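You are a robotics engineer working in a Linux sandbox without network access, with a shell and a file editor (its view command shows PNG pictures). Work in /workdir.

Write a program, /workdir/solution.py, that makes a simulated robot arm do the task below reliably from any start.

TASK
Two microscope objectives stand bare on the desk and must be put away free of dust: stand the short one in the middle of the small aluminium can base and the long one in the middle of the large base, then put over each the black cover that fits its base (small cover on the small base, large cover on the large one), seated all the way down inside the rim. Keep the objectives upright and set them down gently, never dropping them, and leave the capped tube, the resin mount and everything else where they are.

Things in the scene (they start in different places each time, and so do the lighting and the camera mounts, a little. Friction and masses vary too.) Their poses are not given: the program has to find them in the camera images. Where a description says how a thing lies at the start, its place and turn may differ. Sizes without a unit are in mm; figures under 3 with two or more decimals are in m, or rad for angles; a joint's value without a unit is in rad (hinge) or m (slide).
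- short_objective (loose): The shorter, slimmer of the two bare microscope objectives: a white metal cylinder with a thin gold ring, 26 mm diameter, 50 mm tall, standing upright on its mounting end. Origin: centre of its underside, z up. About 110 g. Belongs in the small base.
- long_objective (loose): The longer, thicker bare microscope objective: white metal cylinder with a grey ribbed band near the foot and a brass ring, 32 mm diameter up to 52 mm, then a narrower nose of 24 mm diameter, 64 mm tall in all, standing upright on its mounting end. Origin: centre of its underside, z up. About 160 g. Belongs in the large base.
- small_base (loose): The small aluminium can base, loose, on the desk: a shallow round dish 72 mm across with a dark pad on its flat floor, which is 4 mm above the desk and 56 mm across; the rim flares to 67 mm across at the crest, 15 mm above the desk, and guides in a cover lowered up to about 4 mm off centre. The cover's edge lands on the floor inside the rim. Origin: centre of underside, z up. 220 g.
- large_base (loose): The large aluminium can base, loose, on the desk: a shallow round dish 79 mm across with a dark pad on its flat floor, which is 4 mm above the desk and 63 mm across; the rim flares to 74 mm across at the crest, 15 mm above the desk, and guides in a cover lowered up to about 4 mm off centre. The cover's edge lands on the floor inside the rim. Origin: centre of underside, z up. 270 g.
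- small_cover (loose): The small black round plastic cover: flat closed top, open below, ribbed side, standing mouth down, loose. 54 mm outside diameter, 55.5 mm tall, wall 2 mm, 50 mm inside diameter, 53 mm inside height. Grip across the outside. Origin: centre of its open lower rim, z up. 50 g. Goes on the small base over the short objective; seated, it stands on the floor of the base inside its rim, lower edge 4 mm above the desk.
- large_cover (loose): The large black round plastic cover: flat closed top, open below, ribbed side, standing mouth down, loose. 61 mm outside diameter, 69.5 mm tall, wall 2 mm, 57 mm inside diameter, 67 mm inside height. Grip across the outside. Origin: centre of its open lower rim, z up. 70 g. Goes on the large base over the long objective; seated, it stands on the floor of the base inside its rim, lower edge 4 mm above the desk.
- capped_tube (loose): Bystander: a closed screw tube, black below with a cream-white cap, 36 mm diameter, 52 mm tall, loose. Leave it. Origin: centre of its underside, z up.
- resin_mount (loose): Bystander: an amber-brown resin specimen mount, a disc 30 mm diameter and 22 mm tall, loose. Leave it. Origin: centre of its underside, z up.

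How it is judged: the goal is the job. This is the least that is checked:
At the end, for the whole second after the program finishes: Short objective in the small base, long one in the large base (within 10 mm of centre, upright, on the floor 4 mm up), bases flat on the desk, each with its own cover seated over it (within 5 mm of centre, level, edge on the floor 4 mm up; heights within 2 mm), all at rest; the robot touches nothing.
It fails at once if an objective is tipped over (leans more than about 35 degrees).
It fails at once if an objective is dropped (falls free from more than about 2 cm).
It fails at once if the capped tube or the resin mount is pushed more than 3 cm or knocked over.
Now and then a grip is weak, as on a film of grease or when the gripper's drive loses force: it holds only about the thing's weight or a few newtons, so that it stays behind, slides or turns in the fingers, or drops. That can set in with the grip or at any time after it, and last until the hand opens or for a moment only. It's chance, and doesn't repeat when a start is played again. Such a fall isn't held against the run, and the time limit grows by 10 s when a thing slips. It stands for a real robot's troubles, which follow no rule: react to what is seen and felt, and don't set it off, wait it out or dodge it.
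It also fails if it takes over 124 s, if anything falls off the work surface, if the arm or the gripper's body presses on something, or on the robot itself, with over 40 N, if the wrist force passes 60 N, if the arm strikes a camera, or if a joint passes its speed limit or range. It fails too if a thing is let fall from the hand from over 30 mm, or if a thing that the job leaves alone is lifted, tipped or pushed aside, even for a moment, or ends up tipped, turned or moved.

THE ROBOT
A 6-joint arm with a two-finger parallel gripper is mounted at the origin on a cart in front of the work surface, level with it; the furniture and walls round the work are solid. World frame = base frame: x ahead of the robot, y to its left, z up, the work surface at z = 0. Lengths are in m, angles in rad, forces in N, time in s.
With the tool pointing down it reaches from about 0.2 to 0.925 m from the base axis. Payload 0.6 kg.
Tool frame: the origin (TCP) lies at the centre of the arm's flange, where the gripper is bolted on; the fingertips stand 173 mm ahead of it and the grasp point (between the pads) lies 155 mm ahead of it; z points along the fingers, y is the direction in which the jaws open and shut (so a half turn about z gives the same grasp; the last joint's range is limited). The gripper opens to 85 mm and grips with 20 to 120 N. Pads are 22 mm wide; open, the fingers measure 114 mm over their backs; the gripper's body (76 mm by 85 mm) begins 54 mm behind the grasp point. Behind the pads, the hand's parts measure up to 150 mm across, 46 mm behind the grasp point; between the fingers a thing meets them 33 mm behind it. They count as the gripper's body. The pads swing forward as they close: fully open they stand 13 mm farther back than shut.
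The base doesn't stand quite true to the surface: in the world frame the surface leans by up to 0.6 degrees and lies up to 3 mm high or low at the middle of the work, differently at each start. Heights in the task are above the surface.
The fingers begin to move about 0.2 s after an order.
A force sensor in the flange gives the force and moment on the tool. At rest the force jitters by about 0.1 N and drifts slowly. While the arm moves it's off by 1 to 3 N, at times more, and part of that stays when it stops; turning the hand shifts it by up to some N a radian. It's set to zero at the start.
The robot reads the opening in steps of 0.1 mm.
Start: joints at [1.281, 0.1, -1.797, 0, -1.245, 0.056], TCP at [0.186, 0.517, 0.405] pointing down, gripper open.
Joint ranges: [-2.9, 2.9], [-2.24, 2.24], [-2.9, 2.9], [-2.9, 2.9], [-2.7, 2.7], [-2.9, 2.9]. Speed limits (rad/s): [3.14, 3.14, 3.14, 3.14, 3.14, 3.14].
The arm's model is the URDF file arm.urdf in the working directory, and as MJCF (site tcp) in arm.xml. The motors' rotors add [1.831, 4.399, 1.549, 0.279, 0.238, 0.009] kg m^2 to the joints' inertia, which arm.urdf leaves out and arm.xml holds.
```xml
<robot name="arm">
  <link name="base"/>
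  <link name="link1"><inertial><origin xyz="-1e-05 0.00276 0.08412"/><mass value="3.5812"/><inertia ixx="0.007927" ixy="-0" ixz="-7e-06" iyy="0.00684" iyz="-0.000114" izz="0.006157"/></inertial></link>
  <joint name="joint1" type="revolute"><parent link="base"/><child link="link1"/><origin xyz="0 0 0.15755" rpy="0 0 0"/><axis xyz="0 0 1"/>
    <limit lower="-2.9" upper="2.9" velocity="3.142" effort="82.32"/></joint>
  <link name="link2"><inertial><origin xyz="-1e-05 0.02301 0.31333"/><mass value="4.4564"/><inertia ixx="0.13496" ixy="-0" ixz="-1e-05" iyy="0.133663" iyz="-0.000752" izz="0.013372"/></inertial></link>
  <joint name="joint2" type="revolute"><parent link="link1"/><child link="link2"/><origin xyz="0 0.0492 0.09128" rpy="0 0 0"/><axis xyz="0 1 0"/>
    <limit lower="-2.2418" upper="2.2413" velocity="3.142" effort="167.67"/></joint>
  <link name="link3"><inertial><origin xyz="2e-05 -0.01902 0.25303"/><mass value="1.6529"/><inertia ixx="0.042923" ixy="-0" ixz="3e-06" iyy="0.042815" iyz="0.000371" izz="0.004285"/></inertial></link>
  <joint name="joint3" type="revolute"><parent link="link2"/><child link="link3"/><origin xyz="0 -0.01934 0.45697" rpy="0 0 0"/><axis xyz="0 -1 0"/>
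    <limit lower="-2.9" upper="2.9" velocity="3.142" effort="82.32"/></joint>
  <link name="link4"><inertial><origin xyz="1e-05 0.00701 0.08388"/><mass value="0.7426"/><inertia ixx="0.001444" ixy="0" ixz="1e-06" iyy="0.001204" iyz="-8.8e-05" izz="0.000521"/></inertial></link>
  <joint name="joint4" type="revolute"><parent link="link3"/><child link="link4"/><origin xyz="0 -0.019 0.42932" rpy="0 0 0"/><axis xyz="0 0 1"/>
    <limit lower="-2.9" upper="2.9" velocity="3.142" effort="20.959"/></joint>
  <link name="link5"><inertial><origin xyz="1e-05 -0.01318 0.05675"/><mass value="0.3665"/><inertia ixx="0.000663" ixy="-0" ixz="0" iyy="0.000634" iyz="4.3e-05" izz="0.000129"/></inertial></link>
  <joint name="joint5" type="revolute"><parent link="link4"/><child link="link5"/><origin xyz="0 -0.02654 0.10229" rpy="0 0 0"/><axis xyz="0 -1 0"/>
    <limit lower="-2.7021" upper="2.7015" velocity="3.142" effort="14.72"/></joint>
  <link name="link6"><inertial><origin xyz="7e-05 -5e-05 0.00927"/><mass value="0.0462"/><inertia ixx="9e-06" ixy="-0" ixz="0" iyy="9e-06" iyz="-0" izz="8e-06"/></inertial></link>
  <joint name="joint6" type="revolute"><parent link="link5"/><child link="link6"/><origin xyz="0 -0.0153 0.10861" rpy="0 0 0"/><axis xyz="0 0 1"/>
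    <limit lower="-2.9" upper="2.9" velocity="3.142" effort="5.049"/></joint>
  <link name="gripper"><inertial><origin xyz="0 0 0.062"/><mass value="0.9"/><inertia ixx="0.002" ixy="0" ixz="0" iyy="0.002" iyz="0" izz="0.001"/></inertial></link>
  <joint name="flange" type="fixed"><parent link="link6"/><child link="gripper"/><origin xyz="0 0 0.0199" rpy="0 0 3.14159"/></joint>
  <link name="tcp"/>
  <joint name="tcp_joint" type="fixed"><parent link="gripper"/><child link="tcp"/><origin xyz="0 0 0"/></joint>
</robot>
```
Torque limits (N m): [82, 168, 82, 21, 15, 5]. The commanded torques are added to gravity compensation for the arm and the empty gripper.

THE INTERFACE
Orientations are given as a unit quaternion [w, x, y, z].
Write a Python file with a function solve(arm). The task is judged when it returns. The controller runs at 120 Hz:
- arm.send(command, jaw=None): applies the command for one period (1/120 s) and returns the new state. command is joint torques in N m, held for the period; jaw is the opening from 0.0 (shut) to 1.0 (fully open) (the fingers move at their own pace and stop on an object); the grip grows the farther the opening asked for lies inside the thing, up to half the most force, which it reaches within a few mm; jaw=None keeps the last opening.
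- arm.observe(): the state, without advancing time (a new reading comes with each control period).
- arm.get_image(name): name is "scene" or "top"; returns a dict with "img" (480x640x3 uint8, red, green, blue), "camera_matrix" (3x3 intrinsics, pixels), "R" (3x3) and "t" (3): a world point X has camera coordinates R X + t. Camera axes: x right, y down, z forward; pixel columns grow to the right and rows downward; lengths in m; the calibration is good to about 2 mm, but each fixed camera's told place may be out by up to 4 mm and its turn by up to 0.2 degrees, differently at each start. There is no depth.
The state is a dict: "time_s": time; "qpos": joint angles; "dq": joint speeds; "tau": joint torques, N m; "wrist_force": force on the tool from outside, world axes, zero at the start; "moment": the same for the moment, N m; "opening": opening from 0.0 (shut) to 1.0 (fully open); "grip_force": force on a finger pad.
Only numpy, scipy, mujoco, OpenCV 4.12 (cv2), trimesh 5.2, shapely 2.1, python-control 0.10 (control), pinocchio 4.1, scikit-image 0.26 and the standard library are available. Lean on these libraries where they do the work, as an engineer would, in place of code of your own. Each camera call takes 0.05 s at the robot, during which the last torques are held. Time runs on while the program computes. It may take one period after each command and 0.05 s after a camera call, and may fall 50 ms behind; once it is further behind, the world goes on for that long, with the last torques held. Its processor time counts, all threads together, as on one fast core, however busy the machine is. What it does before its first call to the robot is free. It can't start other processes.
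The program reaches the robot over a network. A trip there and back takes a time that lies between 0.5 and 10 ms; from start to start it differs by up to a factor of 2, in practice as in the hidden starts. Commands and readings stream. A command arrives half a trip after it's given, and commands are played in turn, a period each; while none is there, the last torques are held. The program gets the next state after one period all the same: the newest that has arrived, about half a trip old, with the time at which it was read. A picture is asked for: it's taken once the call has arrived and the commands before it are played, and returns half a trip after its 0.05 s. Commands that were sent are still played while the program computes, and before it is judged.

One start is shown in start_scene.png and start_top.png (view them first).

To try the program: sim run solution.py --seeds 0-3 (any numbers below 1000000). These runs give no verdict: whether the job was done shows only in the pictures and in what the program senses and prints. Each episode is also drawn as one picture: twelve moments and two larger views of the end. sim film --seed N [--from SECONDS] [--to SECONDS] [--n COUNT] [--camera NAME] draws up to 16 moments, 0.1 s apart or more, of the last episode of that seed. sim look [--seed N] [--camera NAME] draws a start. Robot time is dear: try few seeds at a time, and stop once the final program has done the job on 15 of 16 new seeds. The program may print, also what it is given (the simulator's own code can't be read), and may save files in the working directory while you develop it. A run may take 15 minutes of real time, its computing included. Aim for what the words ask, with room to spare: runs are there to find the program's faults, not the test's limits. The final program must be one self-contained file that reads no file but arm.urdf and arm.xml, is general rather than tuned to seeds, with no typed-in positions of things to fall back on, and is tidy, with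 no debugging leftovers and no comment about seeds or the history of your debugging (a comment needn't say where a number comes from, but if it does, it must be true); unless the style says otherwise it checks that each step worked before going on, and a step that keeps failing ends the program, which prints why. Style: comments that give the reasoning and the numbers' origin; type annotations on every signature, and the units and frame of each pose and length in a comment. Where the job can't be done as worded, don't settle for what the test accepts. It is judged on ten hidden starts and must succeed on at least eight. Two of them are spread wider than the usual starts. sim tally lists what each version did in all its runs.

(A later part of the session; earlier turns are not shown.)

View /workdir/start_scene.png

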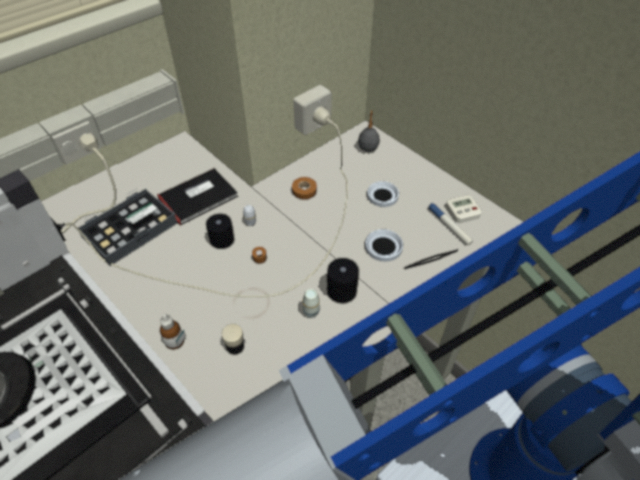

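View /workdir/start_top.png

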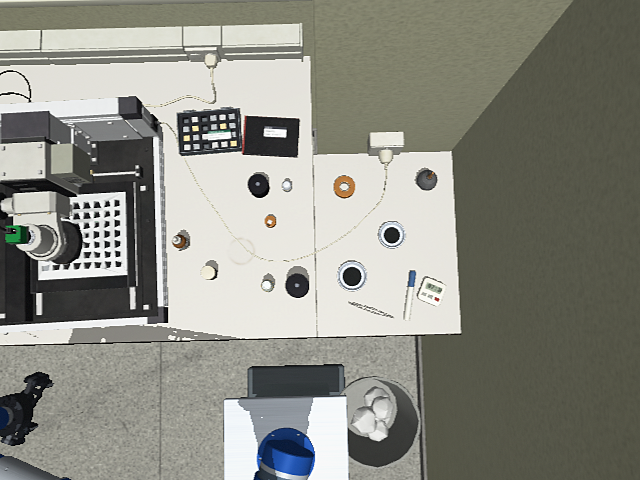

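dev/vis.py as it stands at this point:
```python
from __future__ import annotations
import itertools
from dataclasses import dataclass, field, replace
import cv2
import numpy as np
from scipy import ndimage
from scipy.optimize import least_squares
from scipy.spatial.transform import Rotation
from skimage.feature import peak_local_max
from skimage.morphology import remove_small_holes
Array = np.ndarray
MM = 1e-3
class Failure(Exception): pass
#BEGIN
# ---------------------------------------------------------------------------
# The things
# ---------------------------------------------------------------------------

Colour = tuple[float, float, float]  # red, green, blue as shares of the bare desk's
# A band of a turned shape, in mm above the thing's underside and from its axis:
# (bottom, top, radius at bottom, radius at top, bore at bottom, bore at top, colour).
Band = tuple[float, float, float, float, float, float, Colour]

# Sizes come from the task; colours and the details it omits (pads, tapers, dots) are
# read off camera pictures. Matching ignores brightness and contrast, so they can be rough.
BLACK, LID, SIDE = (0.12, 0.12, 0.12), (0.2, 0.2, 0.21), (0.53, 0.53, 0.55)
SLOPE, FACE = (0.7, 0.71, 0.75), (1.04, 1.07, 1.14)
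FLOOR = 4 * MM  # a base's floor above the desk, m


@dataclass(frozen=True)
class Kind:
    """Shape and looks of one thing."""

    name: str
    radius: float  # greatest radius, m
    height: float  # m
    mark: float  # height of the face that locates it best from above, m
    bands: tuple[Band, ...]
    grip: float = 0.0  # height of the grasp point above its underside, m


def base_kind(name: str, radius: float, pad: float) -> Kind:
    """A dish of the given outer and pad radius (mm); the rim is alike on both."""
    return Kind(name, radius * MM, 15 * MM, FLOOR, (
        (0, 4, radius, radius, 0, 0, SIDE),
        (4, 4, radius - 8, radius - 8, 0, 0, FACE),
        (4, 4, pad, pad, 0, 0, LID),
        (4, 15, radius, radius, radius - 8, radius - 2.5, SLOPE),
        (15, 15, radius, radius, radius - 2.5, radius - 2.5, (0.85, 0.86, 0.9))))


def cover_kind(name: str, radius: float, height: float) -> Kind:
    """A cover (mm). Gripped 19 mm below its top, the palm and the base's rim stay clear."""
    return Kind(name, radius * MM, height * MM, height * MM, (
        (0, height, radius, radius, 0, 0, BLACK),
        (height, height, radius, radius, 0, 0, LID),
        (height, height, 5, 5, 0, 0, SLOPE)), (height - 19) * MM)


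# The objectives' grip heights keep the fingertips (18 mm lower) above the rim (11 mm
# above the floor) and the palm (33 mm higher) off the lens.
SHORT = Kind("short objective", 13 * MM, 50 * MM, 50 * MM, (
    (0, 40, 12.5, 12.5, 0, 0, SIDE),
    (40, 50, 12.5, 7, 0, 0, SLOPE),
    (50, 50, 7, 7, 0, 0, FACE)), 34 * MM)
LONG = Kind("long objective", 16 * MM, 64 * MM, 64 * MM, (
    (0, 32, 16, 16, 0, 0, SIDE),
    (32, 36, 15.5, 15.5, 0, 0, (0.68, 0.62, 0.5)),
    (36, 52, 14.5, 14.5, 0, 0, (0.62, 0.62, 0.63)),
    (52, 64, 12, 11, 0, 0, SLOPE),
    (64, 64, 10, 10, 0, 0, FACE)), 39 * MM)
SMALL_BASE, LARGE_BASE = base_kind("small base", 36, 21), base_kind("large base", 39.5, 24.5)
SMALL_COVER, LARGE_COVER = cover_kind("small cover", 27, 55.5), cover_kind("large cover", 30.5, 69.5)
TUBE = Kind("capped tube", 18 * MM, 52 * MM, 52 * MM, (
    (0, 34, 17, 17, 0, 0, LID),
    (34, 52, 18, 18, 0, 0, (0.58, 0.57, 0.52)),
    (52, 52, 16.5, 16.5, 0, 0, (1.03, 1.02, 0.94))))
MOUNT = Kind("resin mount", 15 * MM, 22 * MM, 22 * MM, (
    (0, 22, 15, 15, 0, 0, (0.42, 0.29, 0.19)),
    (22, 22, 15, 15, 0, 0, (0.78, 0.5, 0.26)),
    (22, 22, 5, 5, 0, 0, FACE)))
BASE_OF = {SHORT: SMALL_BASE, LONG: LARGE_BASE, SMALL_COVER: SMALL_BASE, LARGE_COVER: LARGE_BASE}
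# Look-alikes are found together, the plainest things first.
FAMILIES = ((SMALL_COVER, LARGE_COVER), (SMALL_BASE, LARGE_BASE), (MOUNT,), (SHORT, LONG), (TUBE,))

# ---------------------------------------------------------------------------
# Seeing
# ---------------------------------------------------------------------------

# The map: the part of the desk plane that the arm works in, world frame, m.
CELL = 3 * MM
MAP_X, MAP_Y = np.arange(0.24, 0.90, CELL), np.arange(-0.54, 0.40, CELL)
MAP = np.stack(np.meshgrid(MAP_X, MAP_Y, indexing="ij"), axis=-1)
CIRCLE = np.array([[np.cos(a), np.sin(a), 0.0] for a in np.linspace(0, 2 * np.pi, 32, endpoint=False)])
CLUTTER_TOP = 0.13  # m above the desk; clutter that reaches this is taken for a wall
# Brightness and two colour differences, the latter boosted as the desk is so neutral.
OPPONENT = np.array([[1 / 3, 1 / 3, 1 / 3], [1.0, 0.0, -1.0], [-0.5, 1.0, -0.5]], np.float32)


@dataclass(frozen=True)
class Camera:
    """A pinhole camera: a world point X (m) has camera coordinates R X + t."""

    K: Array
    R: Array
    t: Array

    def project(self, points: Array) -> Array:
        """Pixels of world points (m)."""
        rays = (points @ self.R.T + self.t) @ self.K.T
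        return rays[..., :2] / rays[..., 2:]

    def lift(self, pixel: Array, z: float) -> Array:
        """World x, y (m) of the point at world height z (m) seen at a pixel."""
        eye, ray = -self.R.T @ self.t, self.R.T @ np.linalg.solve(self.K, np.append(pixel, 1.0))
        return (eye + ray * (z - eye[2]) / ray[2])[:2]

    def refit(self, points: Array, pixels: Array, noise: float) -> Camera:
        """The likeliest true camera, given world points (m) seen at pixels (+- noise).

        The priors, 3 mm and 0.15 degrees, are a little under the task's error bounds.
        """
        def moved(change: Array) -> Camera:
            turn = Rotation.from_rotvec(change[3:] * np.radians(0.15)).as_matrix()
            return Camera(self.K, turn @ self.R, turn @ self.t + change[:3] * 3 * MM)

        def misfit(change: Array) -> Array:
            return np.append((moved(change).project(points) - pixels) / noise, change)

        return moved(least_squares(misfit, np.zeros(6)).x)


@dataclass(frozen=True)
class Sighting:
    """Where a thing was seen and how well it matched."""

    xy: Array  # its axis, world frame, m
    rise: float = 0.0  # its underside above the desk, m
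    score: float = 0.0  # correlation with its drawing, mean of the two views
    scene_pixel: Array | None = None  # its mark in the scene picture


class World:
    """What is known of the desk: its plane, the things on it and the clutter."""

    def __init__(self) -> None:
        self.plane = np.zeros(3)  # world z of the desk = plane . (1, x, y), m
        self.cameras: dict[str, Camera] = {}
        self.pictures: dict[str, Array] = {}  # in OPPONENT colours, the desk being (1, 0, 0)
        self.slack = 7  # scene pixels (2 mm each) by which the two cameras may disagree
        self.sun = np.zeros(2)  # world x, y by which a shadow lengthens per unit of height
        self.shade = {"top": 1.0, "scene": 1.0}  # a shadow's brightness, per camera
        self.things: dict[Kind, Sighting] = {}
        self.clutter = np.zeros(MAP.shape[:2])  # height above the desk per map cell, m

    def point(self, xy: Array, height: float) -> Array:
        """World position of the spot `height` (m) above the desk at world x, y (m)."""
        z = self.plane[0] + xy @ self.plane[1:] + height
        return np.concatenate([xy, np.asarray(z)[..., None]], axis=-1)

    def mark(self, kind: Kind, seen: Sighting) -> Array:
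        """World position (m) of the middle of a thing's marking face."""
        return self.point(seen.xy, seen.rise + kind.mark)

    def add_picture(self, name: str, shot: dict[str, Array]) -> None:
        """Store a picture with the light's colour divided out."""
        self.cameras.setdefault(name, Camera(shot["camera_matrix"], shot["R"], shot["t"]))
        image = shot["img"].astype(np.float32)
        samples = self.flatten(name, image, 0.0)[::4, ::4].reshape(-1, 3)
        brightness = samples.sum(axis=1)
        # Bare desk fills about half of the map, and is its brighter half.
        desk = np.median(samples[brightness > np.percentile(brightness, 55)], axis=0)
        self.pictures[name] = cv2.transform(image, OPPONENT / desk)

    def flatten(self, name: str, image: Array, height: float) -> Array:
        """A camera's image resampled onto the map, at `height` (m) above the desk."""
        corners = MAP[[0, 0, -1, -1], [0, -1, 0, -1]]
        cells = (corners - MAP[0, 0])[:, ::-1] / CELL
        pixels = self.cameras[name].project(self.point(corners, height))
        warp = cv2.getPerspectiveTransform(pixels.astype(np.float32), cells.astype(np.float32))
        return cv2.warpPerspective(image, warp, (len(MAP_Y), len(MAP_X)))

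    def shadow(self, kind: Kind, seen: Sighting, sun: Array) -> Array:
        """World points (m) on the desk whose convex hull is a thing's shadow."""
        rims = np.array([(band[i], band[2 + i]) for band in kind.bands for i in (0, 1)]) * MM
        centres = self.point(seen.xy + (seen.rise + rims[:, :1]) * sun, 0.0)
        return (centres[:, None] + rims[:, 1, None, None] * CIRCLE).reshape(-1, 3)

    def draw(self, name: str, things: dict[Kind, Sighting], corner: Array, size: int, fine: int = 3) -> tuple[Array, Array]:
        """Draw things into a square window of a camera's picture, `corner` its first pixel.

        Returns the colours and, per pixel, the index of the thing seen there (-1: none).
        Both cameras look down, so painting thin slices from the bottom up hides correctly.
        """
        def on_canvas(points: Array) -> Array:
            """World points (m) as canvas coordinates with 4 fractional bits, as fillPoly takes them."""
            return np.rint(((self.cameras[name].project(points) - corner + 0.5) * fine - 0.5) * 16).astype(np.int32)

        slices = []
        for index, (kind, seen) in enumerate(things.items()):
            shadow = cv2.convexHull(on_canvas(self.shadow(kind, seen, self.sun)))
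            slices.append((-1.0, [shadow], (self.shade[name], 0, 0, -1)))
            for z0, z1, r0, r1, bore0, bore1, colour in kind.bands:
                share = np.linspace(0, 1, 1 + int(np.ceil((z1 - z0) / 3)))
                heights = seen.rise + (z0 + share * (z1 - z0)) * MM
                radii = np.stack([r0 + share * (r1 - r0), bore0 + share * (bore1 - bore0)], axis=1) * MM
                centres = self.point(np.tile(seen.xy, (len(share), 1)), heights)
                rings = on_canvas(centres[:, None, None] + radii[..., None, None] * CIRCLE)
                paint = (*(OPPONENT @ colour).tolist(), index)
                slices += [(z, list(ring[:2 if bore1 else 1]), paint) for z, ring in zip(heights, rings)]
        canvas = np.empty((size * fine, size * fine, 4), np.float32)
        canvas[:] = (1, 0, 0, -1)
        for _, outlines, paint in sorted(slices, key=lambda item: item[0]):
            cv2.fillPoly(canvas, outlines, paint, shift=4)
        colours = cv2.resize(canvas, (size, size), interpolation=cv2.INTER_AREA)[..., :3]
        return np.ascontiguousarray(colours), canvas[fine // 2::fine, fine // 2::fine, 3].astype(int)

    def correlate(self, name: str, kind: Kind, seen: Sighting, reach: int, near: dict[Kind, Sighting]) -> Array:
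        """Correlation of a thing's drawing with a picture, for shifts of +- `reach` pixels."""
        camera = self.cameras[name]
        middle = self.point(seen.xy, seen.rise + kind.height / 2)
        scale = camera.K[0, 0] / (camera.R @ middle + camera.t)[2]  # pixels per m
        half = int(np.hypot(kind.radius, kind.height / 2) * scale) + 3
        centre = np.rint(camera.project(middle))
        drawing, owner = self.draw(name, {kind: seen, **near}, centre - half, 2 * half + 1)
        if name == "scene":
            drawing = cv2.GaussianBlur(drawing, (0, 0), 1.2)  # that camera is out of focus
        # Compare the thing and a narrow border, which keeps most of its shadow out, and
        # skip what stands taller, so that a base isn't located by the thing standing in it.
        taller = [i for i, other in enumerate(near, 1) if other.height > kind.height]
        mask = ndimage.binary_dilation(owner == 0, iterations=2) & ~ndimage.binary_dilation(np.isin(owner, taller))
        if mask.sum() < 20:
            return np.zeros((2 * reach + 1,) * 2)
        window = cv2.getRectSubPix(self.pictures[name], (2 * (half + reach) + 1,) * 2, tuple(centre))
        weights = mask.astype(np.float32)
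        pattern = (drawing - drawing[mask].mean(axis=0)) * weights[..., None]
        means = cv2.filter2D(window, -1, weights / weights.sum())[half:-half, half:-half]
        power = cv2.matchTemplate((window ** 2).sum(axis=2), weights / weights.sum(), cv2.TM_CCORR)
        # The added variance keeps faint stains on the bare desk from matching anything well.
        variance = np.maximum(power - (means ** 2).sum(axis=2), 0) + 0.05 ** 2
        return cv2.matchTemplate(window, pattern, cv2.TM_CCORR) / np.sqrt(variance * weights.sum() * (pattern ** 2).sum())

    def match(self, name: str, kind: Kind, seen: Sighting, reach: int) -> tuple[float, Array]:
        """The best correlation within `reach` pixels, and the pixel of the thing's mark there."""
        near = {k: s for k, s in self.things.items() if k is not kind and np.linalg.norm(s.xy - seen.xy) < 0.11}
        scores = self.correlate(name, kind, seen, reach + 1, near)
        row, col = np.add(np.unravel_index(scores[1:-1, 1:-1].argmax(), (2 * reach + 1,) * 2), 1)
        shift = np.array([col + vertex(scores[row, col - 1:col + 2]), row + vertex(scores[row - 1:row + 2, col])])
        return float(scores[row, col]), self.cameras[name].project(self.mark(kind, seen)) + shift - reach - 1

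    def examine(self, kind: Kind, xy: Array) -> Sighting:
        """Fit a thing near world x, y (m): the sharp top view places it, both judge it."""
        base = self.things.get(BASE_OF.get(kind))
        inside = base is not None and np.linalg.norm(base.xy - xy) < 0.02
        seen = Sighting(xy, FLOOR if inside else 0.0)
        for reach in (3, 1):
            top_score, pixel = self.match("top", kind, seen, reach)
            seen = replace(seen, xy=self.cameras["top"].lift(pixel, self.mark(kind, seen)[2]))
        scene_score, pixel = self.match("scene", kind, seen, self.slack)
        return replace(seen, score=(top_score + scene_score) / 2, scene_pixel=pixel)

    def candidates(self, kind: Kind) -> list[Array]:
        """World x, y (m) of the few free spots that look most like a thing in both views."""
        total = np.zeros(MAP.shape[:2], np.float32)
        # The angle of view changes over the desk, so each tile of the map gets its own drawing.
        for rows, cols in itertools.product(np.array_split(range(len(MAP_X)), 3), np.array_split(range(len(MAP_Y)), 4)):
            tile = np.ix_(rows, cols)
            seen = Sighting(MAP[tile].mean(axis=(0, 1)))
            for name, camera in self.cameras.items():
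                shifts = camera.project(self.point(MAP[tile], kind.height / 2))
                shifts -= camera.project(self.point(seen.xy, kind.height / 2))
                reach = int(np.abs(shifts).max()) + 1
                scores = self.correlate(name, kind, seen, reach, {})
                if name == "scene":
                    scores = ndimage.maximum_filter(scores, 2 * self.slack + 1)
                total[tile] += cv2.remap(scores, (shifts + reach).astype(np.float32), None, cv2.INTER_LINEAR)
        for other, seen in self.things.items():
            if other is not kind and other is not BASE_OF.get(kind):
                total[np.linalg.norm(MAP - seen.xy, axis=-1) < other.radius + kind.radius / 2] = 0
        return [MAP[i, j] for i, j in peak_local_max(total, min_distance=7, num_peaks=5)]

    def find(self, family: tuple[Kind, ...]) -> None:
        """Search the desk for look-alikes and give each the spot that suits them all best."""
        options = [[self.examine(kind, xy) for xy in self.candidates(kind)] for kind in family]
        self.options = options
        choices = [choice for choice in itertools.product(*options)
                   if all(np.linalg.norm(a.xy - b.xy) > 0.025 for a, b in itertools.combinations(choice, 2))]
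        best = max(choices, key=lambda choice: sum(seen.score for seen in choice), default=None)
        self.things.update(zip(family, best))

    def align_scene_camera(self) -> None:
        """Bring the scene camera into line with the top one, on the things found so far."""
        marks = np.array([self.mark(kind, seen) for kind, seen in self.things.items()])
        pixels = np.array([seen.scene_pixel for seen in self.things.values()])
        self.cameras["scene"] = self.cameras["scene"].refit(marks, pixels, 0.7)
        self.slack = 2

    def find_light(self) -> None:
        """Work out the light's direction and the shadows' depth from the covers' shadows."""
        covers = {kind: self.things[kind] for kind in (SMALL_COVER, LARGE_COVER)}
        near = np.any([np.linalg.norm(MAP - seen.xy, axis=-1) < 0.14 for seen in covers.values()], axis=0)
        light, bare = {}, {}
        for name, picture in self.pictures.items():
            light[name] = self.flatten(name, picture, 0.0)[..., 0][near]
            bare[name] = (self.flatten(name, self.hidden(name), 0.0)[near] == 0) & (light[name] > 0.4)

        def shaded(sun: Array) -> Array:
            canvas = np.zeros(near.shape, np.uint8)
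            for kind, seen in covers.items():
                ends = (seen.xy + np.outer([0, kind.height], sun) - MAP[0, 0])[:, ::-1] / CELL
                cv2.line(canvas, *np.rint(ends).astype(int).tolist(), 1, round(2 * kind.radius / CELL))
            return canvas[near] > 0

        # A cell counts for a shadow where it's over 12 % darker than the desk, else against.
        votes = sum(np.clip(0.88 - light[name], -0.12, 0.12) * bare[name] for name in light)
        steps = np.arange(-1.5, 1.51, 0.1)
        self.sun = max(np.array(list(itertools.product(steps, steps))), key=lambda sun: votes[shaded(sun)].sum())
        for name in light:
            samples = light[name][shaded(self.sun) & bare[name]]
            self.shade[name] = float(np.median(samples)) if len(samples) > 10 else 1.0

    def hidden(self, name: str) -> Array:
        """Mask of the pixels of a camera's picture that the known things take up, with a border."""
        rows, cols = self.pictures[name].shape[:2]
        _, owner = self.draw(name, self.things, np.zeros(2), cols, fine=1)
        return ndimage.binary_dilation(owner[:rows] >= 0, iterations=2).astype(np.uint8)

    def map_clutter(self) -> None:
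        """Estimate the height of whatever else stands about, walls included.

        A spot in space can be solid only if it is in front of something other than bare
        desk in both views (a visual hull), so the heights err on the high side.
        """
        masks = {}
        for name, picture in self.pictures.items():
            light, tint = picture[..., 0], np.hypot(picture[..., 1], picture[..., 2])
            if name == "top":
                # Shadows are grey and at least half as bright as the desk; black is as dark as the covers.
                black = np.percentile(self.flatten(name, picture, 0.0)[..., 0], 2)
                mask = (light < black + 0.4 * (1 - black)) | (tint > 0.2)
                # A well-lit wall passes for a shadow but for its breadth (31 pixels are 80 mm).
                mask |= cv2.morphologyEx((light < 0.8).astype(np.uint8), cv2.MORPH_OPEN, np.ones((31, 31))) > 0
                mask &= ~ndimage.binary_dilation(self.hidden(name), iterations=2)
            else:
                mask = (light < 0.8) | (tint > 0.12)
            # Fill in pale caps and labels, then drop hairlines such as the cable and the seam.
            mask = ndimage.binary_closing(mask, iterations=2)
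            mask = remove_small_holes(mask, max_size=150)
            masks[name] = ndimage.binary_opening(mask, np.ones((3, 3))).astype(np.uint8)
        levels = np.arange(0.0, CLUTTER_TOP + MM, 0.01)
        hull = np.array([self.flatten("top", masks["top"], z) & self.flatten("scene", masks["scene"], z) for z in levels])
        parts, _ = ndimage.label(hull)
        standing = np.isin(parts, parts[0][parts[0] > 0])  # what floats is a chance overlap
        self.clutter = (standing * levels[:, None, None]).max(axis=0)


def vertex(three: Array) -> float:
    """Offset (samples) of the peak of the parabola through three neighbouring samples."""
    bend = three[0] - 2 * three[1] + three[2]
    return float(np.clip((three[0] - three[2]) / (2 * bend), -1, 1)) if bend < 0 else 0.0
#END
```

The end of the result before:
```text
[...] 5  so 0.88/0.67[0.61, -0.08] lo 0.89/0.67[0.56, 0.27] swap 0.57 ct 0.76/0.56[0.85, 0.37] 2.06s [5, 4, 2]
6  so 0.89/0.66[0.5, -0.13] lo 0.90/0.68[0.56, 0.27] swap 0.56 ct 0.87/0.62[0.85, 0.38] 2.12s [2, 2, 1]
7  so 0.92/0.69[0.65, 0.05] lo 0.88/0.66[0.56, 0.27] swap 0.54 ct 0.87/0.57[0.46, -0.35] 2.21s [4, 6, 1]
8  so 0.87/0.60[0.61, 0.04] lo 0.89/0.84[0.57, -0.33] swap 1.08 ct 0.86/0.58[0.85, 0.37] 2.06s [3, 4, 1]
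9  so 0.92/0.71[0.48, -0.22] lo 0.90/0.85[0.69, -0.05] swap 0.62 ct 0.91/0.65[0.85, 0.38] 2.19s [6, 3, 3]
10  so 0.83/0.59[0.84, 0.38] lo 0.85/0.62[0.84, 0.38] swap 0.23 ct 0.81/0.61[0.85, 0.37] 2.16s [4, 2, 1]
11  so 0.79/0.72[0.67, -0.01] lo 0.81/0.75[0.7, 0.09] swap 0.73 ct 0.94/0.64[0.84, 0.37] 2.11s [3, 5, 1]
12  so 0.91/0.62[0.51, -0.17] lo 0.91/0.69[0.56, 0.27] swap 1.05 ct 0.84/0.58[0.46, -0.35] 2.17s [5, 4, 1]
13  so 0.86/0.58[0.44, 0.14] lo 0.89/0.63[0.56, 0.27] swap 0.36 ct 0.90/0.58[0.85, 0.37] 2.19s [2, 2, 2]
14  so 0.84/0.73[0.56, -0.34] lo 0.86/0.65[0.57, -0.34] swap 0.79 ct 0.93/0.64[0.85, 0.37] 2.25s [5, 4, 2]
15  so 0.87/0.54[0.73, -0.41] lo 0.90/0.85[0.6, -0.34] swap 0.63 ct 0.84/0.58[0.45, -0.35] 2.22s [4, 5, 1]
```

```bash
cd /workdir; cat > dev/head.py <<'E'
"""Stand two microscope objectives in their can bases and put the covers over them.

1. Look: draw each thing as the two cameras should see it and find where that matches.
2. Calibrate by touch. The cameras can be 8 mm out and the desk 6 mm, while the rim forgives
   4 mm. Three touches give the desk's plane; squeezing the covers from two sides puts
   them exactly under the hand, and a second look then corrects the top camera.
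3. Carry each thing low and round the others, and lower it until the wrist feels it land.
4. Look again, and redo whatever slipped or isn't in place.

Units are m, rad, N and s unless marked. "World" is the robot's base frame (x ahead, y left,
z up). A hand pose is (x, y, z, yaw): the grasp point in the world, fingers straight down,
with the tool's x axis at yaw from the world's, so that the jaws shut at right angles to yaw.
"""
from __future__ import annotations

import itertools
from collections import Counter
from collections.abc import Callable
from dataclasses import dataclass, replace
from typing import Any

import cv2
import mujoco
import numpy as np
from scipy import ndimage
from scipy.optimize import least_squares
from scipy.spatial.transform import Rotation
from skimage.feature import peak_local_max
from skimage.graph import route_through_array
from skimage.morphology import disk, remove_small_holes

cv2.setNumThreads(1)  # the time of all threads is charged, so more of them gain nothing

Array = np.ndarray
MM = 1e-3


class Failure(Exception):
    """The job can't go on."""


class Mishap(Exception):
    """A step went wrong, but it can be tried again after a fresh look."""


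E
cat > dev/tail.py <<'E'


# ---------------------------------------------------------------------------
# Planning
# ---------------------------------------------------------------------------

TIP = 18 * MM  # shut fingertips below the grasp point
FULL_GAP = 85 * MM
CARRY = 45 * MM  # a carried thing's underside above the desk: if it falls, the fingers miss it
SAG = 28 * MM  # about how far a thing can slide down the pads before the fingers close in


def clearances(heights: Array, xy: Array, level: float, gap: float, yaws: Array) -> Array:
    """Room (m) round the hand for each yaw (rad), negative where it would touch something.

    The grasp point is at world `xy` (m), `level` (m) above the desk, with the jaws `gap` (m)
    apart; `heights` (m) are those of the obstacles on the map.
    """
    near = (heights > max(level - TIP - 4 * MM, 0)) & (np.linalg.norm(MAP - xy, axis=-1) < 0.12)
    offsets, above = MAP[near] - xy, heights[near, None] - level
    # The hand widens upward, so each obstacle meets it first with its top. From the task:
    # 22 mm pads and 14.5 mm fingers, then knuckles 32.5 mm beyond the pads, then the body.
    half_x = np.interp(above / MM, [10, 25, 48, 52], [12, 20, 20, 43]) * MM
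    half_y = gap / 2 + np.interp(above / MM, [10, 40], [14.5, 32.5]) * MM
    half_y = np.where(above > 50 * MM, 75 * MM, half_y)
    out_x = np.abs(offsets @ [np.cos(yaws), np.sin(yaws)]) - half_x
    out_y = np.abs(offsets @ [-np.sin(yaws), np.cos(yaws)]) - half_y
    distance = np.hypot(np.maximum(out_x, 0), np.maximum(out_y, 0)) + np.minimum(np.maximum(out_x, out_y), 0)
    return distance.min(axis=0, initial=25 * MM)  # more room than this is worth nothing


def best_yaw(heights: Array, xy: Array, level: float, gap: float, crossed: bool = False) -> tuple[float, float]:
    """The roomiest yaw (rad) and its room (m); arguments as for `clearances`.

    If `crossed`, that yaw and the one a quarter turn on must both be clear.
    """
    turns = np.radians(np.arange(-90, 90, 5))  # the grasp repeats after half a turn
    yaws = np.arctan2(xy[1], xy[0]) + turns
    room = clearances(heights, xy, level, gap, yaws)
    if crossed:
        room = np.minimum(*np.split(room, 2))
    best = np.argmax(room - 0.5 * MM * np.abs(turns[:len(room)]))  # ties go to the straighter wrist
    return float(yaws[best]), float(room[best])


def plan_route(heights: Array, kind: Kind, start: Array, goal: Array) -> Array:
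    """Rows of world x, y and height of the carried thing's underside above the desk (m).

    The route stays low and goes round things rather than over them, so that whatever
    slips from the hand has a short fall onto bare desk.
    """
    millimetres = np.ceil(heights / MM).astype(np.uint8)

    def tallest_within(radius: float) -> Array:
        return cv2.dilate(millimetres, disk(round(radius / CELL))) * MM

    need = np.maximum.reduce([
        np.full(heights.shape, CARRY),
        tallest_within(kind.radius + 12 * MM) + SAG,  # the thing itself
        tallest_within(kind.radius + 30 * MM) + TIP + 6 * MM - kind.grip,  # the fingers
        tallest_within(85 * MM) - 30 * MM - kind.grip])  # the knuckles and the body
    gap = ndimage.distance_transform_edt(millimetres == 0) * CELL - kind.radius
    cost = 1 + 6 * np.clip(1 - gap / (35 * MM), 0, 1) ** 2 + (need - CARRY) / (10 * MM)
    ends = [tuple(np.rint((xy - MAP[0, 0]) / CELL).astype(int)) for xy in (start, goal)]
    rows, cols = np.array(route_through_array(cost, *ends)[0]).T
    xy = np.vstack([start, MAP[rows, cols][1:-1], goal])
    # Climb at 45 degrees, and 5 cells early because the motion rounds the corners off.
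    level = ndimage.maximum_filter1d(need[rows, cols], 11)
    level = np.concatenate([level[:1], level[1:-1], level[-1:]])
    apart = np.abs(np.subtract.outer(np.arange(len(xy)), np.arange(len(xy)))) * CELL
    return np.column_stack([xy, (level - apart).max(axis=1)])


# ---------------------------------------------------------------------------
# Moving
# ---------------------------------------------------------------------------

DT = 1 / 120
GRASP_POINT = 155 * MM  # ahead of the flange
BANDWIDTH = np.array([17.0, 17, 17, 20, 20, 24])  # rad/s, low enough for a 20 ms loop delay
# Joint friction as measured in trial moves: N m, and N m per rad/s.
DRY_FRICTION = np.array([1.1, 2.2, 0.95, 0.15, 0.15, 0.08])
VISCOUS_FRICTION = np.array([0.75, 1.5, 0.6, 0.1, 0.08, 0.13])
MAX_TORQUE = 0.7 * np.array([82, 168, 82, 21, 15, 5])  # N m; the rest is left for gravity
CONTACT = 5.0  # N of upward push taken for contact; the sensor errs by 1 to 3 N in motion


def to_polar(poses: Array) -> Array:
    """Hand poses as (radius m, bearing rad, z m, yaw from the bearing rad)."""
    x, y, z, yaw = poses.T
    return np.array([np.hypot(x, y), np.arctan2(y, x), z, yaw - np.arctan2(y, x)]).T


def from_polar(polar: Array) -> Array:
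    """The inverse of `to_polar`."""
    radius, bearing, z, turn = polar.T
    return np.array([radius * np.cos(bearing), radius * np.sin(bearing), z, bearing + turn]).T


class Robot:
    """Torque control of the arm along hand poses, and the gripper."""

    def __init__(self, arm: Any) -> None:
        self.arm = arm
        self.model = mujoco.MjModel.from_xml_path("arm.xml")
        self.model.opt.gravity[:] = 0  # the robot compensates gravity itself
        self.model.opt.disableflags |= mujoco.mjtDisableBit.mjDSBL_CONSTRAINT
        self.data = mujoco.MjData(self.model)
        self.state = arm.observe()
        self.q, self.dq = np.array(self.state["qpos"]), np.zeros(6)  # the joints' set points
        point, axes = self.forward(self.q)
        self.pose = np.append(point, np.arctan2(axes[1, 0], axes[0, 0]))  # the hand's set point
        self.q = self.inverse(self.pose)
        self.stride = np.zeros(4)  # the last change of self.pose
        self.error_sum = np.zeros(6)  # rad
        self.jaw = FULL_GAP  # the gap asked for, m
        self.push = 0.0  # smoothed upward force on the hand, N

    @property
    def gap(self) -> float:
        """Measured distance between the pads, m."""
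        return self.state["opening"] * FULL_GAP

    @property
    def z(self) -> float:
        """Measured world z of the grasp point, m."""
        return float(self.forward(self.state["qpos"])[0][2])

    def forward(self, q: Array) -> tuple[Array, Array]:
        """The grasp point (m) and the tool's axes in the world, for joint angles q (rad)."""
        self.data.qpos[:] = q
        mujoco.mj_kinematics(self.model, self.data)
        axes = self.data.site_xmat[0].reshape(3, 3).copy()
        return self.data.site_xpos[0] + GRASP_POINT * axes[:, 2], axes

    def inverse(self, pose: Array) -> Array:
        """Joint angles (rad) for a hand pose close to the last, by two Newton steps."""
        cos, sin = np.cos(pose[3]), np.sin(pose[3])
        wanted = np.array([[cos, sin, 0], [sin, -cos, 0], [0, 0, -1]])
        q, jacobian = self.q, np.zeros((6, 6))
        for _ in range(2):
            point, axes = self.forward(q)
            mujoco.mj_comPos(self.model, self.data)
            mujoco.mj_jac(self.model, self.data, jacobian[:3], jacobian[3:], point, self.model.site_bodyid[0])
            twist = np.cross(axes.T, wanted.T).sum(axis=0) / 2
            q = q + np.linalg.solve(jacobian, np.append(pose[:3] - point, twist))
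        return q

    def send(self, torque: Array) -> None:
        """Apply joint torques (N m) for one period."""
        self.state = self.arm.send(np.clip(torque, -MAX_TORQUE, MAX_TORQUE), self.jaw / FULL_GAP)
        self.push += 0.4 * (self.state["wrist_force"][2] - self.push)

    def step(self, pose: Array) -> None:
        """Track a hand pose for one period: computed torque with PID and friction feed-forward."""
        q = self.inverse(pose)
        dq = (q - self.q) / DT
        ddq = np.clip((dq - self.dq) / DT, -15, 15)
        self.q, self.dq, self.stride, self.pose = q, dq, pose - self.pose, pose
        # Readings lag the set point by about two periods, so compare with that of then.
        error = q - 2 * DT * dq - self.state["qpos"]
        speed_error = dq - 1.5 * DT * ddq - self.state["dq"]
        self.error_sum += 4 * DT * error
        self.data.qpos[:], self.data.qvel[:] = self.state["qpos"], dq
        self.data.qacc[:] = ddq + BANDWIDTH ** 2 * (error + self.error_sum) + 1.6 * BANDWIDTH * speed_error
        mujoco.mj_inverse(self.model, self.data)
        self.send(self.data.qfrc_inverse + 0.8 * DRY_FRICTION * np.tanh(dq / 0.01) + VISCOUS_FRICTION * dq)

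    def hold(self, seconds: float) -> None:
        """Stay at the set point."""
        for _ in range(round(seconds / DT)):
            self.step(self.pose)

    def relax(self) -> None:
        """Leave the empty arm to friction: a torque held while we compute would move it."""
        self.hold(0.15)
        self.error_sum[:] = 0
        self.send(np.zeros(6))

    def glide(self, poses: list[Array] | Array, speed: float | Array, blend: float = 0.3,
              stop: Callable[[], bool] = lambda: False) -> bool:
        """Pass through hand poses at `speed` (m/s, for all legs or for each), easing over `blend` s.

        Legs are arcs about the base, which keeps the hand off it. Returns True if `stop` cut it short.
        """
        knots = to_polar(np.vstack([self.pose, poses]))
        radial, swing, vertical, turn = np.diff(knots, axis=0).T
        length = np.linalg.norm([radial, swing * np.maximum(knots[1:, 0], knots[:-1, 0]), vertical], axis=0)
        # Swing and turn at no more than 1.6 and 2 rad/s; the joints' limit is 3.14.
        times = np.cumsum([0, *np.maximum.reduce([length / speed, np.abs(swing) / 1.6, np.abs(turn) / 2]) + 1e-6])
        window = np.hanning(round(blend / DT))
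        ticks = np.arange(-blend, times[-1] + blend, DT)
        path = [np.convolve(np.interp(ticks, times, values), window / window.sum(), "valid") for values in knots.T]
        for pose in from_polar(np.array(path).T):
            self.step(pose)
            if stop():
                # Brake at 2 m/s^2 at the most.
                stride = self.stride
                for share in np.linspace(1, 0, 2 + int(np.linalg.norm(stride[:3]) / DT ** 2 / 2))[1:]:
                    self.step(self.pose + share * stride)
                return True
        return False

    def at_height(self, z: float) -> Array:
        """The present hand pose moved to world height z (m)."""
        return np.array([*self.pose[:2], z, self.pose[3]])

    def lower(self, legs: list[tuple[float, float]], force: float = CONTACT,
              stop: Callable[[], bool] = lambda: False) -> float | None:
        """Go straight down by (world z m, speed m/s) legs until pushed back with `force` (N).

        Returns the grasp point's world z (m) at the contact, or None if there was none.
        """
        self.hold(0.1)
        rest = self.push  # the sensor's zero wanders, so only a change counts
        if not self.glide([self.at_height(z) for z, _ in legs], np.array([speed for _, speed in legs]), 0.25,
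                          lambda: self.push - rest > force or stop()) or stop():
            return None
        z = self.z
        self.glide([self.at_height(z)], 0.02, 0.08)  # take the pressure off
        return z

    def move_jaw(self, gap: float, speed: float) -> None:
        """Move the fingers towards `gap` (m) at `speed` (m/s) and wait until they stand still."""
        for self.jaw in np.linspace(self.gap, gap, 2 + int(abs(gap - self.gap) / speed / DT)):
            self.step(self.pose)
        self.hold(0.2)  # the fingers lag by this much
        for _ in range(12):
            before = self.gap
            self.hold(0.08)
            if abs(self.gap - before) < 0.15 * MM:
                return


# ---------------------------------------------------------------------------
# The job
# ---------------------------------------------------------------------------

TRAVEL = 0.16  # world z of the empty hand's grasp point; its tips then clear CLUTTER_TOP
PARK = from_polar(np.array([0.3, -0.87, 0.18, 0.0]))  # hand pose that leaves both views free
TRIES = 4  # per thing


class Job:
    """The task's steps and the checks on them."""

    def __init__(self, arm: Any) -> None:
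        self.robot, self.world = Robot(arm), World()
        self.unseated: set[Kind] = set()  # covers that were felt to stand too high

    def run(self) -> None:
        """Do the whole job, or raise Failure."""
        # Draw in before swinging round: the start pose is beside the tall microscope.
        drawn_in = to_polar(self.robot.pose)
        drawn_in[0] = np.hypot(*PARK[:2])
        self.robot.glide([from_polar(drawn_in), PARK], 0.5, 0.5)
        self.photograph()
        self.world.find_everything()
        self.feel_desk()
        self.calibrate()
        tries: Counter[Kind] = Counter()
        while todo := self.outstanding():
            try:
                for kind in todo:
                    tries[kind] += 1
                    if tries[kind] > TRIES:
                        raise Failure(f"the {kind.name} isn't in place after {TRIES} tries")
                    self.transfer(kind)
            except Mishap as mishap:
                self.report(f"{mishap}; looking again")
            self.look()

    def report(self, text: str) -> None:
        """Print a line of progress."""
        print(f"[{self.robot.state['time_s']:5.1f} s] {text}")

    def outstanding(self) -> list[Kind]:
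        """The things to move next: covers only once both objectives are in place."""
        things = self.world.things
        off = {kind: np.linalg.norm(things[kind].xy - things[base].xy) for kind, base in BASE_OF.items()}
        self.report("off centre: " + ", ".join(f"{kind.name} {off[kind] / MM:.1f} mm" for kind in off))
        # The task allows 10 mm for objectives and 5 mm for covers; 4 and 3 leave room for error.
        objectives = [kind for kind in (SHORT, LONG) if off[kind] > 4 * MM and not self.world.covered(kind)]
        return objectives or [kind for kind in COVERS if off[kind] > 3 * MM or kind in self.unseated]

    def travel(self, pose: Array) -> None:
        """Take the empty hand up, across and down to a pose above the things."""
        robot = self.robot
        over = np.array([*pose[:2], max(pose[2], TRAVEL), pose[3]])
        robot.glide([robot.at_height(max(robot.pose[2], TRAVEL)), over, pose], np.array([0.3, 0.55, 0.3]), 0.4)

    def photograph(self) -> None:
        """Take both pictures."""
        self.robot.relax()
        for name in ("top", "scene"):
            self.world.add_picture(name, self.robot.arm.get_image(name))

    def look(self) -> None:
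        """Get out of the way and find the job's things again."""
        self.travel(PARK)
        self.photograph()
        self.world.find_again()

    def touch(self, xy: Array, yaw: float, level: float, doubt: float) -> float | None:
        """Feel with shut fingers for a face `level` +- `doubt` (m) above the desk at world x, y (m).

        Returns its world z (m), or None if nothing is felt.
        """
        robot = self.robot
        z = self.world.point(xy, level)[2] + TIP
        if robot.jaw > 0:
            robot.glide([robot.at_height(max(robot.pose[2], TRAVEL))], 0.3)
            robot.jaw = 0.0
        self.travel(np.array([*xy, z + doubt + 2 * MM, yaw]))
        robot.move_jaw(0.0, 1.0) if robot.gap > MM else None
        contact = robot.lower([(z - doubt - 3 * MM, 0.018)])
        return None if contact is None else contact - TIP

    def feel_desk(self) -> None:
        """Fit the desk's plane to touches at three bare spots round the work."""
        world, heights = self.world, self.world.heights()
        places = np.array([world.things[kind].xy for kind in (*BASE_OF, SMALL_BASE, LARGE_BASE)])
        spots = world.bare_spots()
        spots = spots[np.all((spots > places.min(axis=0) - 0.04) & (spots < places.max(axis=0) + 0.04), axis=1)]
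        touched = []
        for direction in ([-0.5, -0.87], [1.0, 0.0], [-0.5, 0.87]):
            self.robot.relax()
            for xy in spots[np.argsort(-spots @ direction)]:
                yaw, room = best_yaw(heights, xy, TIP, 0.0)
                if room > 20 * MM:
                    break
            else:
                raise Failure("there's no bare spot at which to feel for the desk")
            z = self.touch(xy, yaw, 0.0, 8 * MM)  # 3 mm, and 0.6 degrees over 0.45 m
            if z is None:
                raise Failure("the desk isn't where it should be")
            touched.append([*xy, z])
        points = np.array(touched)
        # Touches are good to 0.3 mm and the lean is within 0.01; weighing the two keeps the
        # slope small should the spots lie almost in line.
        rows = np.vstack([np.column_stack([np.ones(3), points[:, :2]]), 0.3 * MM / 0.01 * np.eye(3)[1:]])
        world.correct(np.linalg.lstsq(rows, np.append(points[:, 2], [0, 0]))[0], world.cameras["top"])

    def grasp(self, kind: Kind, yaw: float, gap: float) -> None:
        """Close the hand on a thing at `yaw` (rad), coming down with the jaws `gap` (m) apart."""
        robot, seen = self.robot, self.world.things[kind]
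        foot = self.world.point(seen.xy, seen.rise)[2]
        robot.glide([robot.at_height(max(robot.pose[2], TRAVEL))], 0.3) if robot.pose[2] < TRAVEL - MM and abs(robot.jaw - gap) > MM else None
        robot.jaw = gap
        self.travel(np.array([*seen.xy, foot + kind.height + TIP + 8 * MM, yaw]))
        if robot.gap < gap - MM:
            robot.move_jaw(gap, 1.0)
        if robot.lower([(foot + kind.grip, 0.07)], 8.0) is not None:
            raise Mishap(f"the fingers met something on the way down to the {kind.name}")
        for _ in range(3):
            # 8 mm inside the thing gives the full grip; closing slowly centres it without a knock.
            robot.move_jaw(2 * kind.radius - 8 * MM, 0.06)
            width, force = robot.gap, robot.state["grip_force"]
            self.report(f"grip {kind.name} {width / MM:.1f} {force:.1f}")
            fits = abs(width - 2 * kind.radius) < 2.5 * MM
            if fits and force > FIRM:
                return
            robot.move_jaw(gap, 0.15)
            if not fits:
                break
        raise Mishap(f"poor grip on the {kind.name}: {width / MM:.1f} mm wide, {force:.0f} N")

    def release(self, kind: Kind) -> None:
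        """Open the fingers 7 mm on each side."""
        self.robot.move_jaw(2 * kind.radius + 14 * MM, 0.1)

    def calibrate(self) -> None:
        """Correct the top camera on covers that two crossed squeezes have centred under the hand."""
        world = self.world
        for _ in range(TRIES):
            self.robot.relax()
            plans = {kind: best_yaw(world.heights(kind), world.things[kind].xy, kind.grip, FULL_GAP, crossed=True)
                     for kind in COVERS}
            enough = min(10 * MM, max(room for _, room in plans.values()))  # one cover will do
            centred = {}
            for kind, (yaw, room) in plans.items():
                self.report(f"room {room / MM:.1f}")
                if room < enough:
                    continue
                try:
                    for turn in (0.0, np.pi / 2):
                        self.grasp(kind, yaw + turn, FULL_GAP)
                        self.robot.move_jaw(FULL_GAP, 0.15)
                    centred[kind] = world.things[kind]
                except Mishap as mishap:
                    self.report(str(mishap))
            self.look()
            if centred:
                camera = world.cameras["top"]
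                true = np.array([world.mark(kind, seen) for kind, seen in centred.items()])
                apparent = np.array([world.mark(kind, world.things[kind]) for kind in centred])
                self.report(f"top camera's error in mm: {((apparent - true)[:, :2] / MM).round(1).tolist()}")
                world.correct(world.plane, camera.refit(true, camera.project(apparent), 0.15))
                world.align_scene_camera()
                world.map_clutter()
                return
        raise Failure("neither cover could be gripped to calibrate the camera")

    def transfer(self, kind: Kind) -> None:
        """Move a thing to the middle of its base."""
        robot, world = self.robot, self.world
        seen, goal = world.things[kind], world.things[BASE_OF[kind]].xy
        robot.relax()
        heights, gap = world.heights(kind), 2 * kind.radius + 18 * MM
        yaw, room = best_yaw(heights, seen.xy, seen.rise + kind.grip, gap)
        goal_yaw, goal_room = best_yaw(heights, goal, FLOOR + kind.grip, gap)
        self.report(f"room {room / MM:.1f} {goal_room / MM:.1f}")
        route = plan_route(heights, kind, seen.xy, goal)
        poses = np.column_stack([world.point(route[:, :2], route[:, 2] + kind.grip), np.linspace(yaw, goal_yaw, len(route))])

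        self.grasp(kind, yaw, gap)
        width = robot.gap

        def slipped() -> bool:
            return robot.gap < width - 3 * MM

        landing = world.point(goal, FLOOR + kind.grip)[2]
        contact = None
        if not (robot.glide(poses[:1], 0.12, 0.3, slipped) or robot.glide(poses[1:], 0.2, 0.4, slipped)):
            # Slowly for the last stretch, which for a cover takes in the rim's flare.
            slow = (12 if kind in COVERS else 5) * MM
            contact = robot.lower([(landing + slow, 0.06), (landing - 4 * MM, 0.015)], stop=slipped)
        lost = slipped()
        world.things[kind] = Sighting(robot.pose[:2], 0.0 if lost else FLOOR)
        self.release(kind)
        if lost:
            raise Mishap(f"the {kind.name} slipped from the hand")
        self.report(f"{kind.name} set down " + ("with no firm contact" if contact is None
                                                else f"{(contact - landing) / MM:+.1f} mm from the expected height"))
        self.unseated.discard(kind)
        if kind in COVERS and (contact is None or abs(contact - landing) > 1.2 * MM):
            self.check_seat(kind, goal_yaw)

    def check_seat(self, kind: Kind, yaw: float) -> None:
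        """Press on a cover's top at `yaw` (rad) to tell one that slid in the hand from one on the rim."""
        xy = self.world.things[kind].xy
        top = self.touch(xy, yaw, FLOOR + kind.height + 5 * MM, 7 * MM)
        if top is None or top - self.world.point(xy, FLOOR + kind.height)[2] > 1.5 * MM:
            self.unseated.add(kind)
            raise Mishap(f"the {kind.name} isn't seated")


FIRM = 15.0


def solve(arm: Any) -> None:
    """Put both objectives away, and say how it went."""
    job = Job(arm)
    try:
        job.run()
        job.report("done: both objectives are put away")
    except Failure as failure:
        job.report(f"stopped: {failure}")
E
python - <<'E'
s=open('dev/vis.py').read(); s=s[s.index('#BEGIN\n')+7:s.index('#END')]
s=s.replace("(height - 19) * MM","(height - 13) * MM").replace("Gripped 19 mm","Gripped 13 mm")
s=s.replace('''# Look-alikes are found together, the plainest things first.
FAMILIES = ((SMALL_COVER, LARGE_COVER), (SMALL_BASE, LARGE_BASE), (MOUNT,), (SHORT, LONG), (TUBE,))
''','''COVERS, BASES = (SMALL_COVER, LARGE_COVER), (SMALL_BASE, LARGE_BASE)
''')
s=s.replace("CLUTTER_TOP = 0.13","GOOD_MATCH = 0.7  # in trial pictures true matches scored over 0.75 and strangers under 0.7\nCLUTTER_TOP = 0.13")
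s=s.replace('''        # skip what stands taller, so that a base isn't located by the thing standing in it.
        taller = [i for i, other in enumerate(near, 1) if other.height > kind.height]
        mask = ndimage.binary_dilation(owner == 0, iterations=2) & ~ndimage.binary_dilation(np.isin(owner, taller))
''','''        # skip its neighbours: they would match by themselves. Only its own base is a backdrop.
        others = [i for i, other in enumerate(near, 1) if other is not BASE_OF.get(kind)]
        mask = ndimage.binary_dilation(owner == 0, iterations=2) & ~ndimage.binary_dilation(np.isin(owner, others))
''')
s=s.replace("other.radius + kind.radius / 2]","other.radius + kind.radius - CELL]")
a=s.index("    def find("); b=s.index("    def align_scene")
s=s[:a]+'''    def find(self, family: tuple[Kind, ...], hints: tuple[Array, ...] = ()) -> None:
        """Search the desk for look-alikes and give each the spot that suits them all best.

        `hints` are further spots to try, world x, y (m).
        """
        options = [[self.examine(kind, xy) for xy in (*self.candidates(kind), *hints)] for kind in family]
        choices = [choice for choice in itertools.product(*options)
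                   if all(np.linalg.norm(a.xy - b.xy) > 25 * MM for a, b in itertools.combinations(choice, 2))]
        best = max(choices, key=lambda choice: sum(seen.score for seen in choice), default=())
        for kind, seen in itertools.zip_longest(family, best):
            # A doubtful bystander is still better avoided than ignored.
            if seen is None or (seen.score < GOOD_MATCH and kind not in (TUBE, MOUNT)):
                raise Failure(f"the {kind.name} isn't to be seen standing upright on the desk")
            self.things[kind] = seen

    def find_everything(self) -> None:
        """First look: the dark, plain things come first and help with the pale ones."""
        self.find(COVERS)
        self.find(BASES)
        self.align_scene_camera()
        self.find_light()
        self.find((MOUNT,))
        self.find((SHORT, LONG, TUBE))
        self.map_clutter()

    def find_again(self) -> None:
        """Fit the job's things where they should be, and search the desk for any that isn't."""
        for kind in (*COVERS, SHORT, LONG, *BASES):
            if self.covered(kind):
                continue
            seen = self.examine(kind, self.things[kind].xy)
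            print("   seen", kind.name, round(seen.score, 2), ((seen.xy - self.things[kind].xy) / MM).round(1))
            if seen.score >= GOOD_MATCH:
                self.things[kind] = seen
            else:
                del self.things[kind]
                self.find((kind,), (seen.xy, self.things[BASE_OF[kind]].xy) if kind in BASE_OF else ())

    def covered(self, kind: Kind) -> bool:
        """Whether a thing is an objective hidden under a cover."""
        return kind in (SHORT, LONG) and any(
            np.linalg.norm(self.things[kind].xy - self.things[cover].xy) < cover.radius for cover in COVERS)

    def correct(self, plane: Array, top: Camera) -> None:
        """Adopt a better desk plane and top camera, and move the things to where they then are."""
        pixels = {kind: self.cameras["top"].project(self.mark(kind, seen)) for kind, seen in self.things.items()}
        self.plane, self.cameras["top"] = plane, top
        for kind, seen in self.things.items():
            self.things[kind] = replace(seen, xy=top.lift(pixels[kind], self.mark(kind, seen)[2]))

'''+s[b:]
s=s.replace("covers = {kind: self.things[kind] for kind in (SMALL_COVER, LARGE_COVER)}","covers = {kind: self.things[kind] for kind in COVERS}")
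s=s.replace('''

def vertex''','''
    def heights(self, without: Kind | None = None) -> Array:
        """Height (m) above the desk of everything on the map but one thing."""
        heights = self.clutter.copy()
        for kind, seen in self.things.items():
            if kind is not without:
                under = np.linalg.norm(MAP - seen.xy, axis=-1) < kind.radius + CELL / 2
                heights[under] = np.maximum(heights[under], seen.rise + kind.height)
        return heights

    def bare_spots(self) -> Array:
        """World x, y (m), 12 mm apart, of spots with nothing but desk within 24 mm."""
        flat = self.flatten("top", self.pictures["top"], 0.0)
        bare = np.abs(flat - (1, 0, 0)).max(axis=-1) < 0.15
        return MAP[::4, ::4][ndimage.binary_erosion(bare, disk(8))[::4, ::4]]


def vertex''')
open('solution.py','w').write(open('dev/head.py').read()+s+open('dev/tail.py').read())
E
cat > dev/run.py <<'E'
import sys,pickle,os,time,types,numpy as np
mod=types.ModuleType('sol'); sys.modules['sol']=mod; exec(compile(open('/workdir/solution.py').read(),'solution.py','exec'),mod.__dict__)
class Tap:
    def __init__(s,a): s.a=a; s.L=[]; s.I=[]; s.job=None
    def observe(s): return s.a.observe()
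    def send(s,u,j=None):
        r=s.a.send(u,j); s.L.append(dict(r,u=u,jaw=j,pose=s.job.robot.pose if s.job else np.zeros(4))); return r
    def get_image(s,n):
        r=s.a.get_image(n); s.I.append((n,r)); return r
def solve(arm):
    t=Tap(arm); J=mod.Job
    def mk(a): t.job=J(a); return t.job
    mod.Job=mk
    try: mod.solve(t)
    finally:
        f='/workdir/data/log_%d.pkl'%(time.time()*10%1e6); print(f)
        pickle.dump(({k:np.array([l[k] for l in t.L]) for k in t.L[0]},t.I),open(f,'wb'))
E
time sim run dev/run.py --seeds 0
```

```text
seed 0: ran (87.68 s, 2.74 s of it while the program computed)
  peaks (forces smoothed over 0.04 s; joint_speed as a share of its limit): {'wrist_N': 8.6, 'joint_speed': 0.61}
  printed:
    [ 14.0 s] room 14.6
    [ 17.7 s] grip small cover 52.1 61.9
    [ 22.0 s] grip small cover 52.5 62.1
    [ 22.6 s] room 25.0
    [ 26.0 s] grip large cover 59.3 63.9
    [ 30.0 s] grip large cover 59.3 63.8
       seen small cover 0.94 [3.6 0.5]
       seen large cover 0.95 [ 3.3 -0. ]
       seen short objective 0.9 [ 0.1 -0.1]
       seen long objective 0.89 [-0. -0.]
       seen small base 0.94 [0. 0.]
       seen large base 0.95 [0.1 0.1]
    [ 32.6 s] top camera's error in mm: [[3.6, 0.5], [3.3, -0.0]]
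    [ 32.6 s] off centre: short objective 514.8 mm, long objective 423.9 mm, small cover 517.0 mm, large cover 320.6 mm
    [ 33.0 s] room 25.0 -14.7
    [ 36.8 s] grip short objective 24.9 58.5
    [ 44.1 s] short objective set down +4.7 mm from the expected height
    [ 44.3 s] room 25.0 25.0
    [ 48.6 s] grip long objective 30.0 58.9
    [ 49.7 s] the long objective slipped from the hand; looking again
       seen small cover 0.94 [-0. -0.]
       seen large cover 0.95 [0. 0.]
       seen short objective 0.92 [ 0.1 -0.5]
       seen long objective 0.9 [-0.3  0.3]
       seen small base 0.9 [ 0. -0.]
       seen large base 0.95 [-0. -0.]
    [ 51.8 s] off centre: short objective 0.5 mm, long objective 424.2 mm, small cover 517.0 mm, large cover 320.7 mm
    [ 52.0 s] room 25.0 25.0
    [ 55.7 s] grip long objective 30.0 58.9
    [ 61.0 s] long objective set down +0.4 mm from the expected height
       seen small cover 0.94 [0. 0.]
       seen large cover 0.95 [-0.  0.]
       seen short objective 0.92 [ 0.  -0.2]
       seen long objective 0.93 [ 0.3 -0.6]
       seen small base 0.9 [-0. -0.]
       seen large base 0.91 [ 0.1 -0.1]
    [ 62.7 s] off centre: short objective 0.7 mm, long objective 0.5 mm, small cover 517.0 mm, large cover 320.8 mm
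    [ 63.0 s] room 25.0 -14.8
    [ 66.3 s] grip small cover 52.7 62.1
    [ 74.5 s] small cover set down +0.7 mm from the expected height
    [ 74.7 s] room 25.0 -11.3
    [ 78.5 s] grip large cover 59.7 63.6
    [ 84.6 s] large cover set down +0.8 mm from the expected height
       seen small cover 0.92 [-0.8 -0.5]
       seen large cover 0.93 [-0.7 -0.2]
       seen small base 0.78 [0.2 0.3]
       seen large base 0.75 [0.3 1.3]
    [ 86.3 s] off centre: short objective 1.0 mm, long objective 1.8 mm, small cover 1.2 mm, large cover 1.8 mm
    [ 86.3 s] done: both objectives are put away
    /workdir/data/log_144296.pkl
seed 0 drawn, picture: /workdir/pics/film_20_0.png
1 run

real	1m32.871s
user	0m0.025s
sys	0m0.007s
```

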